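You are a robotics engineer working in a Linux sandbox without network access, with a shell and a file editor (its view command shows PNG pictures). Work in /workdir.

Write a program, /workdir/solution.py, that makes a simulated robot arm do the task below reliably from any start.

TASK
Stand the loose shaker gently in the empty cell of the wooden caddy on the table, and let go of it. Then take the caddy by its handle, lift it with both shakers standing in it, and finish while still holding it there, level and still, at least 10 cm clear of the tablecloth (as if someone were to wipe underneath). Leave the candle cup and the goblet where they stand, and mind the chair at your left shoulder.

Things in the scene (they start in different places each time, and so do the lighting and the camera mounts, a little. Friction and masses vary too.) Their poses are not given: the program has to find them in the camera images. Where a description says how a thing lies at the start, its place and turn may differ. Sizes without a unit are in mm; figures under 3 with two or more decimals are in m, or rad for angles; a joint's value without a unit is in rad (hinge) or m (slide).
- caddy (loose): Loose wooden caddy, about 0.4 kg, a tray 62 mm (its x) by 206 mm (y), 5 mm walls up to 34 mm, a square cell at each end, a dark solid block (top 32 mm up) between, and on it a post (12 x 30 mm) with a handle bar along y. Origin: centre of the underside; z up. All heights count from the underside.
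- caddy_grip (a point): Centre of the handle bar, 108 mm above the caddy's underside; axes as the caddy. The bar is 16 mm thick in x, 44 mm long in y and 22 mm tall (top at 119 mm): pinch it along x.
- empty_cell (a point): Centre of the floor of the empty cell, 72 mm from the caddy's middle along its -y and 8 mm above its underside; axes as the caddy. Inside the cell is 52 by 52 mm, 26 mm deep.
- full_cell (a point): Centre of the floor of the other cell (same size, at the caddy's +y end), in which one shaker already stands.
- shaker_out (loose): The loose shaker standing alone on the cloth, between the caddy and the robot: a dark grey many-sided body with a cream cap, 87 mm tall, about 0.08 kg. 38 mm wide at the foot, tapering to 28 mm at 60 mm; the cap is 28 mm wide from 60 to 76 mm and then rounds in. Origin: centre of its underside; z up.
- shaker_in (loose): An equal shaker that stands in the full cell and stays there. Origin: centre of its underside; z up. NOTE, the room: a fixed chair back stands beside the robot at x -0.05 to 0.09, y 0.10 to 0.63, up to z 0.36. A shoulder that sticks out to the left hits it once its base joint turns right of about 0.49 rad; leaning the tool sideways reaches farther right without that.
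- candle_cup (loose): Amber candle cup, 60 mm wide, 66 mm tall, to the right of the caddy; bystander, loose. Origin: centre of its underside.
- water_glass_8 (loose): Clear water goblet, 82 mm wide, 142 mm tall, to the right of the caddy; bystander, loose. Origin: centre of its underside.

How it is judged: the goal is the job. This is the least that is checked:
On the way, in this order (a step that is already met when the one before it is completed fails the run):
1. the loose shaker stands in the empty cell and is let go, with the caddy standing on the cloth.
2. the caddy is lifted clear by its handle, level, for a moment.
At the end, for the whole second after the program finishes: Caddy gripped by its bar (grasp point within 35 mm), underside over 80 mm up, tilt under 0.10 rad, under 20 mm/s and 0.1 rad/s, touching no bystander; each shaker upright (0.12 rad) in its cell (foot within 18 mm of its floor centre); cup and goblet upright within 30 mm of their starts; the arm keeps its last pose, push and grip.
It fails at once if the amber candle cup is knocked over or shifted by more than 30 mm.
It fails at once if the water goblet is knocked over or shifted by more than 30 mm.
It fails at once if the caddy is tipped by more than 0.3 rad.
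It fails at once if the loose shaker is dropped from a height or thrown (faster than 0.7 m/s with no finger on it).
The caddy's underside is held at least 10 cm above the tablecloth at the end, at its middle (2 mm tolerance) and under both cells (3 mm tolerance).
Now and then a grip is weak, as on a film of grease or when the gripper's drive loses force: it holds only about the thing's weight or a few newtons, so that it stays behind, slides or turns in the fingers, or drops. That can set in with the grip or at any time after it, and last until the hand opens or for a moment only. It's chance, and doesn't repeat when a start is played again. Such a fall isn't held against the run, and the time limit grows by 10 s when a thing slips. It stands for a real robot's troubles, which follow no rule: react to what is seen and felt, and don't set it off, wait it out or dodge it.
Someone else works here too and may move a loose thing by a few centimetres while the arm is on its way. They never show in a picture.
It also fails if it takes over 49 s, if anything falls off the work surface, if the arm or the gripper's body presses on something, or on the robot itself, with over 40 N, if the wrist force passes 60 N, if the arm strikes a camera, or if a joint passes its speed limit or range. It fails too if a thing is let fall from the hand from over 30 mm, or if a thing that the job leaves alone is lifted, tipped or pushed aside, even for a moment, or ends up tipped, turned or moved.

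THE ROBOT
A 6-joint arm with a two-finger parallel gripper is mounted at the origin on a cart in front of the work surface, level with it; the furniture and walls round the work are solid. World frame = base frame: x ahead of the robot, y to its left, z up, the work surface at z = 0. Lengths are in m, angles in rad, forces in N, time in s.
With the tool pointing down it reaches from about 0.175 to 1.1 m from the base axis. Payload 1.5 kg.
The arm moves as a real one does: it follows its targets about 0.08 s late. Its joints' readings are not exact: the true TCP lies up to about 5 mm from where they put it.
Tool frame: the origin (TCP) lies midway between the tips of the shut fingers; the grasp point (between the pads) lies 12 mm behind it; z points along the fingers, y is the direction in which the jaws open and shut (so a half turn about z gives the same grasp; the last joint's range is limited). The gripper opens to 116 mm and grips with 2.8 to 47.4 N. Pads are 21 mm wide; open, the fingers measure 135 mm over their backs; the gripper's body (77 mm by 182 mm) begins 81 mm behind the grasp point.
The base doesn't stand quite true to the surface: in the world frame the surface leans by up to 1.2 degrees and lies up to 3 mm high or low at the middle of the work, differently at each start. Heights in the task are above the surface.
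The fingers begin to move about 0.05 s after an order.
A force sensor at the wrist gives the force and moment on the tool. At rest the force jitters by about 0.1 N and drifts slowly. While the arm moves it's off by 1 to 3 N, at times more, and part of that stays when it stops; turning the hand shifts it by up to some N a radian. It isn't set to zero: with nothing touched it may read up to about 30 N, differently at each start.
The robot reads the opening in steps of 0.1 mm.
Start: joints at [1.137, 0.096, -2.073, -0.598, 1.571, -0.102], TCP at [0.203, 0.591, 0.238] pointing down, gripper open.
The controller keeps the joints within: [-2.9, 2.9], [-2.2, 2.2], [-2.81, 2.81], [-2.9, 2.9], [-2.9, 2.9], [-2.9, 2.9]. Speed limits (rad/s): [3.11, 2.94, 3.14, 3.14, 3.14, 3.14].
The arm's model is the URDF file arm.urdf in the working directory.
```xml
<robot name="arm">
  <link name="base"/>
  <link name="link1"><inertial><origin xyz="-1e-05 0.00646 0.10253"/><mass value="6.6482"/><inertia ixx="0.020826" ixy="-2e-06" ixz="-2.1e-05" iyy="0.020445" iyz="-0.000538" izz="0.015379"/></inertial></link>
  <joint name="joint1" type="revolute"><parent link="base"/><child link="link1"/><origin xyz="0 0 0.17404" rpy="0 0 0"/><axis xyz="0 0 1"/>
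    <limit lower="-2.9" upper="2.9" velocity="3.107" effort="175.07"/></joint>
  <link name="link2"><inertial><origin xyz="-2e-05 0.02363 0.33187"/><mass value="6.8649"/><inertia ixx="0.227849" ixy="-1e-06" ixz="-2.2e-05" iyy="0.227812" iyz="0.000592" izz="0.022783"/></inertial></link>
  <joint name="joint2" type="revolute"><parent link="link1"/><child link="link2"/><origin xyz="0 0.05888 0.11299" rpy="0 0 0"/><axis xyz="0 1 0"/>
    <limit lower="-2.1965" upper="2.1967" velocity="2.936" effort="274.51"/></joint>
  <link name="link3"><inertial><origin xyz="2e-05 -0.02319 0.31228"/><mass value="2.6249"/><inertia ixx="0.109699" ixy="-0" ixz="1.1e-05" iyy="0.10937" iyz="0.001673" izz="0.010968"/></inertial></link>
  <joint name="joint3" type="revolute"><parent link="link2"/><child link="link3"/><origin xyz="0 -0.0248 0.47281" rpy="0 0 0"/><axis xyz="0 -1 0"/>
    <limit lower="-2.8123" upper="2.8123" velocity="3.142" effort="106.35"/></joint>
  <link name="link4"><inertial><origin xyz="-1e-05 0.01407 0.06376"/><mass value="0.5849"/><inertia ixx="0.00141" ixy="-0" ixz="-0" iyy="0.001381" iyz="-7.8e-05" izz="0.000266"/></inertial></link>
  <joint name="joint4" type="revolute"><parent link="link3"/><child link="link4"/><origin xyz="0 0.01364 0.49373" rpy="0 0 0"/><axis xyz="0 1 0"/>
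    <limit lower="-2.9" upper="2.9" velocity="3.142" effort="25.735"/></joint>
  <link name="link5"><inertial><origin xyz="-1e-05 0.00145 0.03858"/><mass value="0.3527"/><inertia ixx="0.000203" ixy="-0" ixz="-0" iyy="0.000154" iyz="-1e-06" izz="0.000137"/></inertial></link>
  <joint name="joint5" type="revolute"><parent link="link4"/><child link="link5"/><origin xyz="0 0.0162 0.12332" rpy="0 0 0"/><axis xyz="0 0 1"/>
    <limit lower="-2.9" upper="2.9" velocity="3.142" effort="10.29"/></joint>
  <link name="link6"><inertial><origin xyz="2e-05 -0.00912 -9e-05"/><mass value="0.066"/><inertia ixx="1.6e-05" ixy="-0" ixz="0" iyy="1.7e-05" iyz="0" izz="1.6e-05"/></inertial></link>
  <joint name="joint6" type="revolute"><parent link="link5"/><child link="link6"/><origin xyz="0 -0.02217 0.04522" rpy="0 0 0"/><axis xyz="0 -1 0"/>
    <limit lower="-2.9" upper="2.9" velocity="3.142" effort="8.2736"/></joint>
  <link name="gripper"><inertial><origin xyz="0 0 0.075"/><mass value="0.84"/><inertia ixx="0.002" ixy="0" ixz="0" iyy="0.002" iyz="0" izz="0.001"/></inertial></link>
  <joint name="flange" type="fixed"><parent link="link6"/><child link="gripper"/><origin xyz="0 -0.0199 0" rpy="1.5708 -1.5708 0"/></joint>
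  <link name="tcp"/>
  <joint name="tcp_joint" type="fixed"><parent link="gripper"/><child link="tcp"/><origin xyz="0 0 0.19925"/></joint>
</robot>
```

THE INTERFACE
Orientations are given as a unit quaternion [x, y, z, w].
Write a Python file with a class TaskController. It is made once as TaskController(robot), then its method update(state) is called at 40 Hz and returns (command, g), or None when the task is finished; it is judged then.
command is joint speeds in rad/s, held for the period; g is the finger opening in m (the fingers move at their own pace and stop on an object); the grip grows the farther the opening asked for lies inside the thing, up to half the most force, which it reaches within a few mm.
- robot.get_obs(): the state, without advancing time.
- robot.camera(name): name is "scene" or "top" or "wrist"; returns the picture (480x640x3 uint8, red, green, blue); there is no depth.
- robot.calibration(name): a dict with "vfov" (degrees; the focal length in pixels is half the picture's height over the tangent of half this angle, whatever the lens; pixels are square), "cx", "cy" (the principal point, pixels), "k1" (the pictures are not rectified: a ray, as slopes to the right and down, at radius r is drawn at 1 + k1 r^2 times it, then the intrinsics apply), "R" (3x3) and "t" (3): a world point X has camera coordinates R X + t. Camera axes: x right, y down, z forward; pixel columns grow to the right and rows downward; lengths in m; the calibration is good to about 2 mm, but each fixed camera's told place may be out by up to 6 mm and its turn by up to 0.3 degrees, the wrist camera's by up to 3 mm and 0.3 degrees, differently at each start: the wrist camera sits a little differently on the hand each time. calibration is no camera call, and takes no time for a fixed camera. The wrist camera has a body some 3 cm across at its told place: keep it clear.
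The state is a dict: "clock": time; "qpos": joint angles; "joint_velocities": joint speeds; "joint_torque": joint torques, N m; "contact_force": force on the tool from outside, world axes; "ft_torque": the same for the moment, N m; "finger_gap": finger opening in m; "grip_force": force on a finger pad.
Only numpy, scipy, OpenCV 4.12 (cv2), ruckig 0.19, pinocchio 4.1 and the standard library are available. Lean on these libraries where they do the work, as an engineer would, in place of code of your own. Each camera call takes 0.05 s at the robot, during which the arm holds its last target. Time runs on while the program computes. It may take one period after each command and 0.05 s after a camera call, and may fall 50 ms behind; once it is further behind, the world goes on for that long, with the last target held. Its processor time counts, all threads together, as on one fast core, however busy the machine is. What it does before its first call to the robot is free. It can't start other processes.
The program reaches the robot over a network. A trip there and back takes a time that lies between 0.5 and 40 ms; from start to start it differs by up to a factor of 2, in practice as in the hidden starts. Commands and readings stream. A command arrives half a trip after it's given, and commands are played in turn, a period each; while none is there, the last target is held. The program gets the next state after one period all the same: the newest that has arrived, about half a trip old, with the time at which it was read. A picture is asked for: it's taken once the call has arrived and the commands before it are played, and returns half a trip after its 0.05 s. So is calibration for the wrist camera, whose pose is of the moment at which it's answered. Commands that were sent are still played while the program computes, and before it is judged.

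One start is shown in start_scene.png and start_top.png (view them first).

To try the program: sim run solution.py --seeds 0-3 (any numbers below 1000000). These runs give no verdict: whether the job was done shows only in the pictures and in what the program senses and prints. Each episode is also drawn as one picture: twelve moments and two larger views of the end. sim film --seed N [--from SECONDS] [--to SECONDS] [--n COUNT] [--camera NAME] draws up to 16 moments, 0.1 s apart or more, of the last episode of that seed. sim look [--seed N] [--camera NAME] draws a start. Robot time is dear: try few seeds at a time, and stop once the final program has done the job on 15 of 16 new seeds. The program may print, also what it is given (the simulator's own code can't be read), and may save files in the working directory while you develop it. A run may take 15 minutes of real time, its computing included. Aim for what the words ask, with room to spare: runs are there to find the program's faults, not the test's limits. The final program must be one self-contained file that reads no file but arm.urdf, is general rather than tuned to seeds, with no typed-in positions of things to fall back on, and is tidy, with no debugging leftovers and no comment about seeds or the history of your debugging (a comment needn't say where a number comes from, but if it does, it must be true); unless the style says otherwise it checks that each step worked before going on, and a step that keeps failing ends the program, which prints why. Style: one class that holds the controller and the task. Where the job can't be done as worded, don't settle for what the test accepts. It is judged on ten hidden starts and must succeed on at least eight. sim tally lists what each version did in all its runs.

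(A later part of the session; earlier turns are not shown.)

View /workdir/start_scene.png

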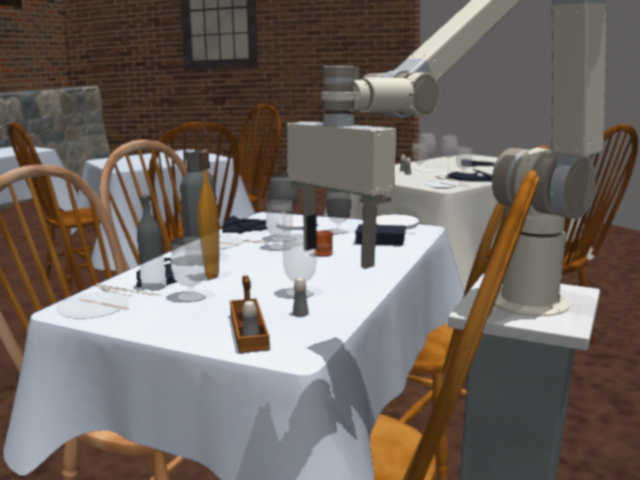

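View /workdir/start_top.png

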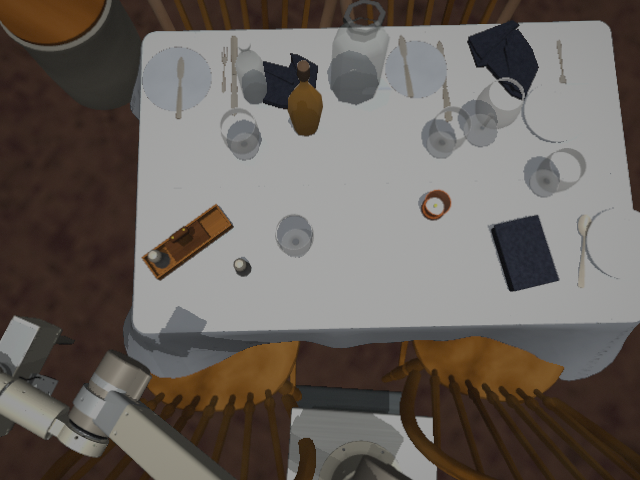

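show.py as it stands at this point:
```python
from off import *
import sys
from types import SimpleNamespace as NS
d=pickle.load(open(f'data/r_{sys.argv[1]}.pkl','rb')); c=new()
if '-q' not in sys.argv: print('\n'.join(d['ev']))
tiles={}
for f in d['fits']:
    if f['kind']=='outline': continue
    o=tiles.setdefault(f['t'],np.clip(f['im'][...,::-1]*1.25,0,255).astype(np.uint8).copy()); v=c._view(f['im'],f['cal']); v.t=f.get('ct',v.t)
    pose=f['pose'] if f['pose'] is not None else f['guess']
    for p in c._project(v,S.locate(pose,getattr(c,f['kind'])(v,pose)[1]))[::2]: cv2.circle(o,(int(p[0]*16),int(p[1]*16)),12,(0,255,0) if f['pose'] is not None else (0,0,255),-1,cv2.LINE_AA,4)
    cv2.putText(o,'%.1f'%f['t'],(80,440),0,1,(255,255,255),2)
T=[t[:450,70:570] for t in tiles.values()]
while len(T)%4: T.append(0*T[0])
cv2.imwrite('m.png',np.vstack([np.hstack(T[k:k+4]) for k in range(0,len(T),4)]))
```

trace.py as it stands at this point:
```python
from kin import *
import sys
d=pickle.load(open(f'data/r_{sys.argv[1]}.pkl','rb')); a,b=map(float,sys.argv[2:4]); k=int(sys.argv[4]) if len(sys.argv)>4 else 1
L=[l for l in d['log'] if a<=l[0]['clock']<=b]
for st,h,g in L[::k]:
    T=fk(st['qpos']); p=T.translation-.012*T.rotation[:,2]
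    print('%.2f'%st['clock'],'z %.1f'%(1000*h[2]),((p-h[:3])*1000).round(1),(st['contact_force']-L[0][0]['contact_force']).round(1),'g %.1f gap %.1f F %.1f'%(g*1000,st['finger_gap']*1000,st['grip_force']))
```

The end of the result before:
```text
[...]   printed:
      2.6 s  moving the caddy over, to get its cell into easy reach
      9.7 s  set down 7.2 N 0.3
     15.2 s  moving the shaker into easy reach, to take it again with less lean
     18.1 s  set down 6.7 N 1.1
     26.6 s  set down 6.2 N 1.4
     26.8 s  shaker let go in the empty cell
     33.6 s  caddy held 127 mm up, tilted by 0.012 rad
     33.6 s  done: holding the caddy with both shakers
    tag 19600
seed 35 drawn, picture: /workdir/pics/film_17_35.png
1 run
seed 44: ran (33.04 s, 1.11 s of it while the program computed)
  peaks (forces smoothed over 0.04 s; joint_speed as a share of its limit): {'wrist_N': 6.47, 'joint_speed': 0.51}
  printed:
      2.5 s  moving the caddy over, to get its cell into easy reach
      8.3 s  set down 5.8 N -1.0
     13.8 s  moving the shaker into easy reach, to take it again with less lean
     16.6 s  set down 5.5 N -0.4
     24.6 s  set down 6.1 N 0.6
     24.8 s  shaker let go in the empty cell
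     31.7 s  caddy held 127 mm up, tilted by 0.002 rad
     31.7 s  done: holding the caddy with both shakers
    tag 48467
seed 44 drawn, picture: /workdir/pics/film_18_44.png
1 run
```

```bash
cd /workdir; python3 show.py 24870; python3 show.py 49725;  python3 trace.py 49725 22.8 24.5 2; python3 trace.py 24870 24.2 26 3
```

View /workdir/m.png

```text
0.06 map True [0.516  0.328  0.     1.0328 0.     0.    ] [0.514 0.156 0.    0.    0.    0.   ]
0.06 move 2.10s [ 0.425  0.317  0.22  -1.4    0.2  ] True
2.51 fit outline [1.0] d=[ 1.4  0.5 -0.9  0.   0.   0. ] tilt [0. 0.]
2.51 fit _caddy_outline [0.95] d=[-1.4 -0.5 -3.6  0.5  2.2 -0.7] tilt [ 2. -1.]
2.51 fit _shaker_outline [0.22, 0.21, 0.18, 0.18] d=None
2.51 fit _shaker_outline [0.85] d=[ 1.1 -0.3  0.1  0.  -3.4 -3.8] tilt [-1. -4.]
2.51 SAY moving the caddy over, to get its cell into easy reach
2.51 move 1.25s [ 0.5066  0.332   0.1589 -0.5375  0.3142] True
4.12 fit _caddy_outline [1.0] d=[-0.3 -1.7 -0.2  0.1 -0.3 -0.3] tilt [-1. -4.]
4.12 move 0.85s [ 0.5138  0.3259  0.1001 -0.5374  0.3142] True
5.33 fit _caddy_outline [1.0] d=[ 0.6  0.   0.1 -0.8 -0.1 -0.5] tilt [-1. -5.]
6.27 move 0.33s [ 0.5138  0.3259  0.1051 -0.5374  0.3142] True
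6.59 move 0.88s [ 0.5135  0.4076  0.105  -0.5367  0.3142] True
7.62 move 0.83s [ 0.5135  0.4076  0.092  -0.5367  0.3142] False
8.52 SAY set down 14.8 N -0.4
9.18 fit _caddy_outline [1.0] d=[-0.6 -2.3 -0.1  0.4 -0.3 -0.5] tilt [-2. -5.]
9.18 move 0.85s [ 0.5056  0.4123  0.1575 -0.5367  0.3142] True
10.03 move 1.47s [ 0.5054  0.1815  0.15   -1.2217  1.1519] True
11.50 move 0.53s [ 0.5054  0.1815  0.1126 -1.2217  1.1519] True
12.38 fit _shaker_outline [0.96] d=[-0.6 -3.3  0.6  0.  -1.4  0.3] tilt [-3. -5.]
12.38 move 0.78s [ 0.5141  0.1526  0.071  -1.2217  1.1519] True
13.52 fit _shaker_outline [0.93] d=[ 0.6  0.6  0.5  0.  -1.5  0. ] tilt [-4. -5.]
14.36 SAY moving the shaker into easy reach, to take it again with less lean
14.36 move 0.40s [ 0.5141  0.1526  0.081  -1.2217  1.1519] True
14.76 move 1.17s [ 0.4141  0.2326  0.0802 -0.9217  1.1519] True
16.08 move 0.35s [ 0.4141  0.2326  0.0742 -0.9217  1.1519] True
16.53 move 0.72s [ 0.4141  0.2326  0.0622 -0.9217  1.1519] False
17.33 SAY set down 4.8 N -1.0
17.53 move 1.30s [ 0.4141  0.2339  0.0714 -1.0472  0.3665] True
19.19 fit _shaker_outline [0.66, 0.35, 0.22, 0.38] d=[-1.8  2.5  0.5  0.  -1.5 -0. ] tilt [-6. -5.]
19.19 move 0.34s [ 0.4123  0.2366  0.0709 -1.0472  0.3665] True
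20.31 move 0.78s [ 0.4123  0.2366  0.1229 -1.0472  0.3665] True
21.43 fit _shaker_outline [0.5, 0.54, 0.34, 0.58] d=[ 0.2  0.7 -1.4  0.  -5.6  1.6] tilt [-11.  -3.]
21.43 move 1.20s [ 0.5057  0.3311  0.1233 -0.6981  0.3665] True
22.99 fit _caddy_outline [0.97] d=[-0.2  0.8 -0.9  1.2 -0.2  0.2] tilt [-6. -5.]
22.99 fit _shaker_outline [0.54, 0.83] d=[-0.   0.6  0.2  0.  -7.2 -4. ] tilt [-13.  -9.]
22.99 move 0.94s [ 0.5758  0.3696  0.1233 -0.6981  0.3665] True
24.08 move 1.17s [ 0.5758  0.3696  0.0835 -0.6981  0.3665] True
25.36 move 0.45s [ 0.5758  0.3696  0.0705 -0.6981  0.3665] False
25.88 SAY set down 4.6 N 3.0
26.08 SAY shaker let go in the empty cell
26.08 move 0.85s [ 0.5676  0.3765  0.1385 -0.6981  0.3665] True
26.93 move 0.78s [ 0.5133  0.4065  0.1592 -0.5359  0.    ] True
28.07 fit _caddy_outline [0.96] d=[-0.4 -0.2  0.1 -2.5 -0.  -0.1] tilt [-6. -5.]
28.07 fit _shaker_outline [0.99] d=[-1.9  1.2  0.7  0.  -3.3 -0.1] tilt [-9. -5.]
28.07 move 0.83s [ 0.5129  0.4064  0.0996 -0.5384  0.    ] True
29.26 fit _caddy_outline [1.0] d=[-0.2  0.1  0.2  0.2 -0.2 -0.7] tilt [-6. -5.]
29.26 fit _shaker_outline [1.0] d=[-1.9  1.3 -0.7  0.  -3.9  0.2] tilt [-10.  -5.]
30.22 move 0.45s [ 0.5129  0.4064  0.1146 -0.5384  0.    ] True
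31.02 fit _caddy_outline [1.0] d=[ 0.   0.3  2.4 -0.6 -1.  -1.7] tilt [-7. -7.]
31.02 move 1.30s [ 0.5129  0.4064  0.2246 -0.5384  0.    ] True
32.67 fit _caddy_outline [1.0] d=[  1.5   0.9   2.5  -1.9  -6.7 -10. ] tilt [-13. -16.]
33.03 fit _caddy_outline [1.0] d=[ 1.5  0.8  2.6 -1.8 -6.5 -9.6] tilt [-13. -15.]
33.03 SAY caddy held 128 mm up, tilted by 0.012 rad
33.03 SAY done: holding the caddy with both shakers
0.06 map True [0.652  0.228  0.     0.7928 0.     0.    ] [0.444 0.166 0.    0.    0.    0.   ]
0.06 move 1.85s [ 0.488  0.302  0.22  -0.6    0.4  ] True
2.26 fit outline [1.0] d=[ 0.9  2.7 -1.1  0.   0.   0. ] tilt [0. 0.]
2.26 fit _caddy_outline [1.0] d=[-13.   -0.4  -2.4   3.8   2.4  -4.8] tilt [ 2. -5.]
2.26 fit _shaker_outline [0.21, 0.23, 0.28, 0.19] d=None
2.26 fit _shaker_outline [0.85] d=[-6.5 -0.7 -0.7  0.  -2.9 -3.1] tilt [-1. -7.]
2.26 SAY moving the caddy over, to get its cell into easy reach
2.26 move 1.27s [ 0.62    0.2455  0.1466 -0.7742  1.0472] True
3.88 fit _caddy_outline [1.0] d=[ 3.  -3.2  0.6 -4.6  0.3 -0.5] tilt [-0. -7.]
3.88 move 0.82s [ 0.6412  0.2244  0.102  -0.7789  1.0996] True
5.05 fit _caddy_outline [0.93] d=[ 0.4  0.3  1.1  1.  -0.2 -0.9] tilt [-0. -8.]
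5.98 move 0.33s [ 0.6412  0.2244  0.107  -0.7789  1.0996] True
6.31 move 1.70s [ 0.4779  0.3874  0.1057 -0.7753  1.0996] True
8.16 move 0.97s [ 0.4779  0.3874  0.0927 -0.7753  1.0996] False
9.21 SAY set down 7.0 N 0.5
9.87 fit _caddy_outline [0, 0, 0, 0] d=None
9.87 SAY caddy: not in sight after moving it
10.28 fit _caddy_outline [0, 0, 0, 0] d=None
10.28 fit _shaker_outline [0.09, 0.13, 0.11, 0.08] d=None
10.28 fit _shaker_outline [0.87] d=[ 2.4 13.8 -2.3  0.  -0.7 -6.6] tilt [ -1. -15.]
10.28 move 0.78s [ 0.4779  0.3874  0.15   -0.7753  1.0996] True
11.06 move 1.08s [ 0.4294  0.1955  0.15   -1.0472  0.6807] True
12.13 move 0.47s [ 0.4294  0.1955  0.1221 -1.0472  0.6807] True
12.97 fit _shaker_outline [0.89] d=[-1.4  4.1 -0.5  0.   1.9 -2.9] tilt [  1. -17.]
12.97 move 0.83s [ 0.4373  0.1831  0.0689 -1.0472  0.6807] True
14.14 fit _shaker_outline [0.88] d=[ 0.6 -0.2 -0.1  0.   1.9 -1.7] tilt [  3. -18.]
15.03 SAY moving the shaker into easy reach, to take it again with less lean
15.03 move 0.40s [ 0.4373  0.1831  0.0789 -1.0472  0.6807] True
15.43 move 0.75s [ 0.3973  0.2231  0.0783 -1.0472  0.6807] True
16.32 move 0.35s [ 0.3973  0.2231  0.0723 -1.0472  0.6807] True
16.77 move 0.58s [ 0.3973  0.2231  0.0603 -1.0472  0.6807] False
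17.43 SAY set down 8.9 N -0.1
17.62 move 0.77s [ 0.3973  0.2224  0.0688 -1.0472  0.3665] True
18.76 fit _shaker_outline [0.94] d=[ 0.2  1.7 -0.2  0.  -0.5 -0.7] tilt [  2. -18.]
19.53 move 0.77s [ 0.3973  0.2224  0.1208 -1.0472  0.3665] True
20.66 fit _shaker_outline [0.52, 0.95] d=[ 0.4 -0.5  0.4  0.   0.7 -4.9] tilt [  3. -23.]
20.66 move 0.97s [ 0.4598  0.2975  0.127  -0.8727  0.3665] True
21.99 fit _caddy_outline [0.86] d=[-4.2  6.  -0.6  4.6 -0.2 -0. ] tilt [  2. -18.]
21.99 fit _shaker_outline [0.55, 0.35, 0.37, 0.86] d=[ 0.5 -0.4  0.7  0.   4.3 -3.4] tilt [  6. -21.]
21.99 move 0.95s [ 0.5254  0.3424  0.127  -0.8727  0.3665] True
23.09 move 1.25s [ 0.5254  0.3424  0.0839 -0.8727  0.3665] False
24.54 SAY shaker let go in the empty cell
24.54 move 0.85s [ 0.5185  0.3506  0.1419 -0.8727  0.3665] True
25.39 move 0.75s [ 0.473   0.3934  0.1592 -0.7696  0.    ] True
26.49 fit _caddy_outline [0.94] d=[-0.7  0.   0.4 -2.3  1.2  0.6] tilt [  3. -17.]
26.49 fit _shaker_outline [0.91] d=[ 0.5  0.1  1.   0.   2.8 -0.9] tilt [  6. -18.]
26.49 move 0.84s [ 0.4723  0.3933  0.0997 -0.772   0.    ] True
27.69 fit _caddy_outline [1.0] d=[ 0.2 -0.1  0.1  0.4  0.1  0. ] tilt [  3. -17.]
27.69 fit _shaker_outline [1.0] d=[ 0.3 -0.  -0.1  0.   2.8 -0.6] tilt [  6. -18.]
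28.62 move 0.45s [ 0.4723  0.3933  0.1147 -0.772   0.    ] True
29.42 fit _caddy_outline [1.0] d=[-0.9 -0.6  0.3 -1.7 -1.5 -2.3] tilt [  1. -20.]
29.42 move 1.30s [ 0.4723  0.3933  0.2247 -0.772   0.    ] True
31.07 fit _caddy_outline [1.0] d=[ 1.1  0.6  1.9 -1.8 -4.8 -4.5] tilt [ -2. -22.]
31.43 fit _caddy_outline [1.0] d=[ 1.1  0.6  1.8 -1.7 -4.8 -4.3] tilt [ -2. -22.]
31.43 SAY caddy held 127 mm up, tilted by 0.006 rad
31.43 SAY done: holding the caddy with both shakers
22.82 z 127.0 [-1.8 -0.7  2. ] [0. 0. 0.] g 20.0 gap 27.3 F 23.7
22.87 z 127.0 [0.1 0.6 1.7] [ 0.8 -0.2 -0.3] g 20.0 gap 27.3 F 23.7
22.92 z 127.0 [1.  1.2 1.4] [ 0.4 -0.8 -0. ] g 20.0 gap 27.3 F 23.7
22.97 z 127.0 [1.  1.2 1.2] [-0.4 -1.1 -0.4] g 20.0 gap 27.3 F 23.7
23.02 z 127.0 [0.9 1.1 1.1] [-0.3 -0.7 -0.4] g 20.0 gap 27.3 F 23.7
23.07 z 127.0 [0.8 1.1 1.1] [-0.2 -0.8 -0.1] g 20.0 gap 27.3 F 23.7
23.12 z 126.9 [0.8 1.1 1.1] [-0.1 -0.7 -0.5] g 20.0 gap 27.3 F 23.7
23.17 z 126.1 [0.8 1.1 1.9] [-0.1 -1.  -0.3] g 20.0 gap 27.3 F 23.7
23.22 z 124.4 [0.8 1.1 3.6] [-0.  -0.8 -0.2] g 20.0 gap 27.3 F 23.7
23.27 z 122.4 [0.8 1.1 5.5] [-0.  -0.7  0.1] g 20.0 gap 27.3 F 23.7
23.32 z 120.4 [0.6 1.  6.8] [-0.2 -0.7 -0.8] g 20.0 gap 27.3 F 23.7
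23.37 z 118.4 [1.  1.2 7.6] [ 0.4 -1.   0. ] g 20.0 gap 27.3 F 23.7
23.42 z 116.4 [1.1 1.3 7.8] [ 0.3 -0.8  0.1] g 20.0 gap 27.3 F 23.7
23.47 z 114.4 [0.6 0.9 7.2] [ 0.6 -0.9 -1. ] g 20.0 gap 27.3 F 23.7
23.52 z 112.4 [-0.3  0.3  6.2] [ 0.7 -0.8 -0.6] g 20.0 gap 27.3 F 23.7
23.57 z 110.4 [-1.2 -0.3  5.4] [-0.1 -1.2 -0.7] g 20.0 gap 27.3 F 23.7
23.62 z 108.4 [-1.7 -0.7  4.8] [ 0.2 -0.4 -0.1] g 20.0 gap 27.3 F 23.7
23.67 z 106.4 [-1.8 -0.7  4.5] [ 0.3 -0.7 -0.6] g 20.0 gap 27.3 F 23.7
23.72 z 104.4 [-1.7 -0.6  4.3] [ 0.3 -1.2 -0.9] g 20.0 gap 27.3 F 23.7
23.77 z 102.4 [-1.6 -0.6  4. ] [-0.3 -0.7 -0.1] g 20.0 gap 27.3 F 23.7
23.82 z 100.4 [-1.6 -0.6  3.6] [-0.9 -0.6 -0.4] g 20.0 gap 27.3 F 23.7
23.87 z 98.4 [-1.5 -0.8  3.3] [-0.1 -0.3 -0.2] g 20.0 gap 27.3 F 23.7
23.92 z 96.4 [-1.3 -1.1  2.9] [ 0.1 -0.5 -0.9] g 20.0 gap 27.3 F 23.7
23.97 z 94.4 [-1.1 -1.5  2.6] [-0.7 -0.9 -0.6] g 20.0 gap 27.3 F 23.7
24.02 z 92.4 [-1.  -1.8  2.3] [-0.  -0.9  0.3] g 20.0 gap 27.3 F 23.7
24.07 z 90.4 [-0.9 -1.9  2. ] [-0.1 -0.6  0.3] g 20.0 gap 27.3 F 23.7
24.12 z 88.4 [-0.4 -1.6  2.1] [-0.  -0.8  0.2] g 20.0 gap 27.3 F 23.7
24.17 z 86.5 [ 0.4 -1.   2.6] [-0.  -1.   0.2] g 20.0 gap 27.3 F 23.7
24.22 z 84.8 [ 1.4 -0.3  2.8] [ 0.2 -0.9  0.2] g 20.0 gap 27.3 F 23.7
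24.27 z 84.0 [2.2 0.2 2.2] [ 0.6 -1.  -0.3] g 20.0 gap 27.3 F 23.7
24.32 z 83.9 [2.9 0.6 1.5] [-2.1 -2.1 11.7] g 20.0 gap 27.3 F 23.7
24.37 z 83.9 [3.5 1.1 1.6] [-2.  -1.8  8.9] g 46.0 gap 27.3 F 23.7
24.42 z 83.9 [3.5 1.1 1.5] [0.5 0.2 1.9] g 46.0 gap 28.2 F 0.5
24.47 z 83.9 [3.5 1.1 1.5] [ 0.2 -0.3  1.6] g 46.0 gap 32.5 F 0.1
24.21 z 120.8 [1.  0.8 3.9] [0. 0. 0.] g 20.0 gap 27.3 F 23.7
24.28 z 117.8 [1.1 0.5 6.5] [ 0.1 -0.5  0.6] g 20.0 gap 27.3 F 23.7
24.36 z 114.8 [1.2 0.4 7.5] [0.4 0.4 0. ] g 20.0 gap 27.3 F 23.7
24.43 z 111.8 [1.2 0.4 7.4] [ 1.3 -0.1  0.1] g 20.0 gap 27.3 F 23.7
24.51 z 108.8 [ 0.  -0.4  6.1] [ 0.5 -1.  -0.2] g 20.0 gap 27.3 F 23.7
24.58 z 105.8 [-1.  -1.1  5. ] [ 0.2 -0.6 -0. ] g 20.0 gap 27.3 F 23.7
24.66 z 102.8 [-1.3 -1.3  4.5] [ 0.2 -0.2  0.6] g 20.0 gap 27.3 F 23.7
24.73 z 99.8 [-1.3 -1.3  4. ] [-0.5  0.2  1. ] g 20.0 gap 27.3 F 23.7
24.81 z 96.8 [-1.4 -1.4  3.3] [ 0.4  0.  -0.4] g 20.0 gap 27.3 F 23.7
24.88 z 93.8 [-1.6 -1.5  2.6] [ 0.8 -0.2  0.9] g 20.0 gap 27.3 F 23.7
24.96 z 90.8 [-1.9 -1.7  1.8] [-0.3 -1.   0.2] g 20.0 gap 27.3 F 23.7
25.03 z 87.8 [-1.4 -1.3  1.6] [-0.2 -0.6 -0.3] g 20.0 gap 27.3 F 23.7
25.11 z 84.9 [ 0.3 -0.2  2.3] [-0.4 -0.6 -0. ] g 20.0 gap 27.3 F 23.7
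25.18 z 83.6 [1.8 0.8 1.7] [1.  0.1 0.4] g 20.0 gap 27.3 F 23.7
25.26 z 83.5 [2.1 1.  0. ] [-0.1 -0.3 -0.2] g 20.0 gap 27.3 F 23.7
25.33 z 83.5 [ 2.3  1.1 -0. ] [ 0.5  0.  -0.1] g 20.0 gap 27.3 F 23.7
25.41 z 83.3 [2.4 1.2 0.3] [ 0.3 -0.2 -0.3] g 20.0 gap 27.3 F 23.7
25.48 z 82.7 [2.5 1.3 1.1] [ 0.4 -0.6 -0.1] g 20.0 gap 27.3 F 23.7
25.56 z 82.1 [2.6 2.  2.1] [ 0.3 -0.4 -0.1] g 20.0 gap 27.3 F 23.7
25.63 z 81.5 [1.9 2.2 2.5] [0.2 0.1 0.1] g 20.0 gap 27.3 F 23.7
25.71 z 80.9 [-0.1  1.2  1.6] [ 0.1 -0.   0.3] g 20.0 gap 27.3 F 23.7
25.78 z 80.5 [-1.4  0.3  1. ] [0.9 0.3 5.5] g 20.0 gap 27.3 F 23.7
25.86 z 80.5 [-1.5  0.3  1.1] [1.1 0.8 4.3] g 20.0 gap 27.3 F 23.7
25.93 z 80.5 [-1.5  0.3  1.1] [1.1 0.5 4.4] g 46.0 gap 27.3 F 23.7
```

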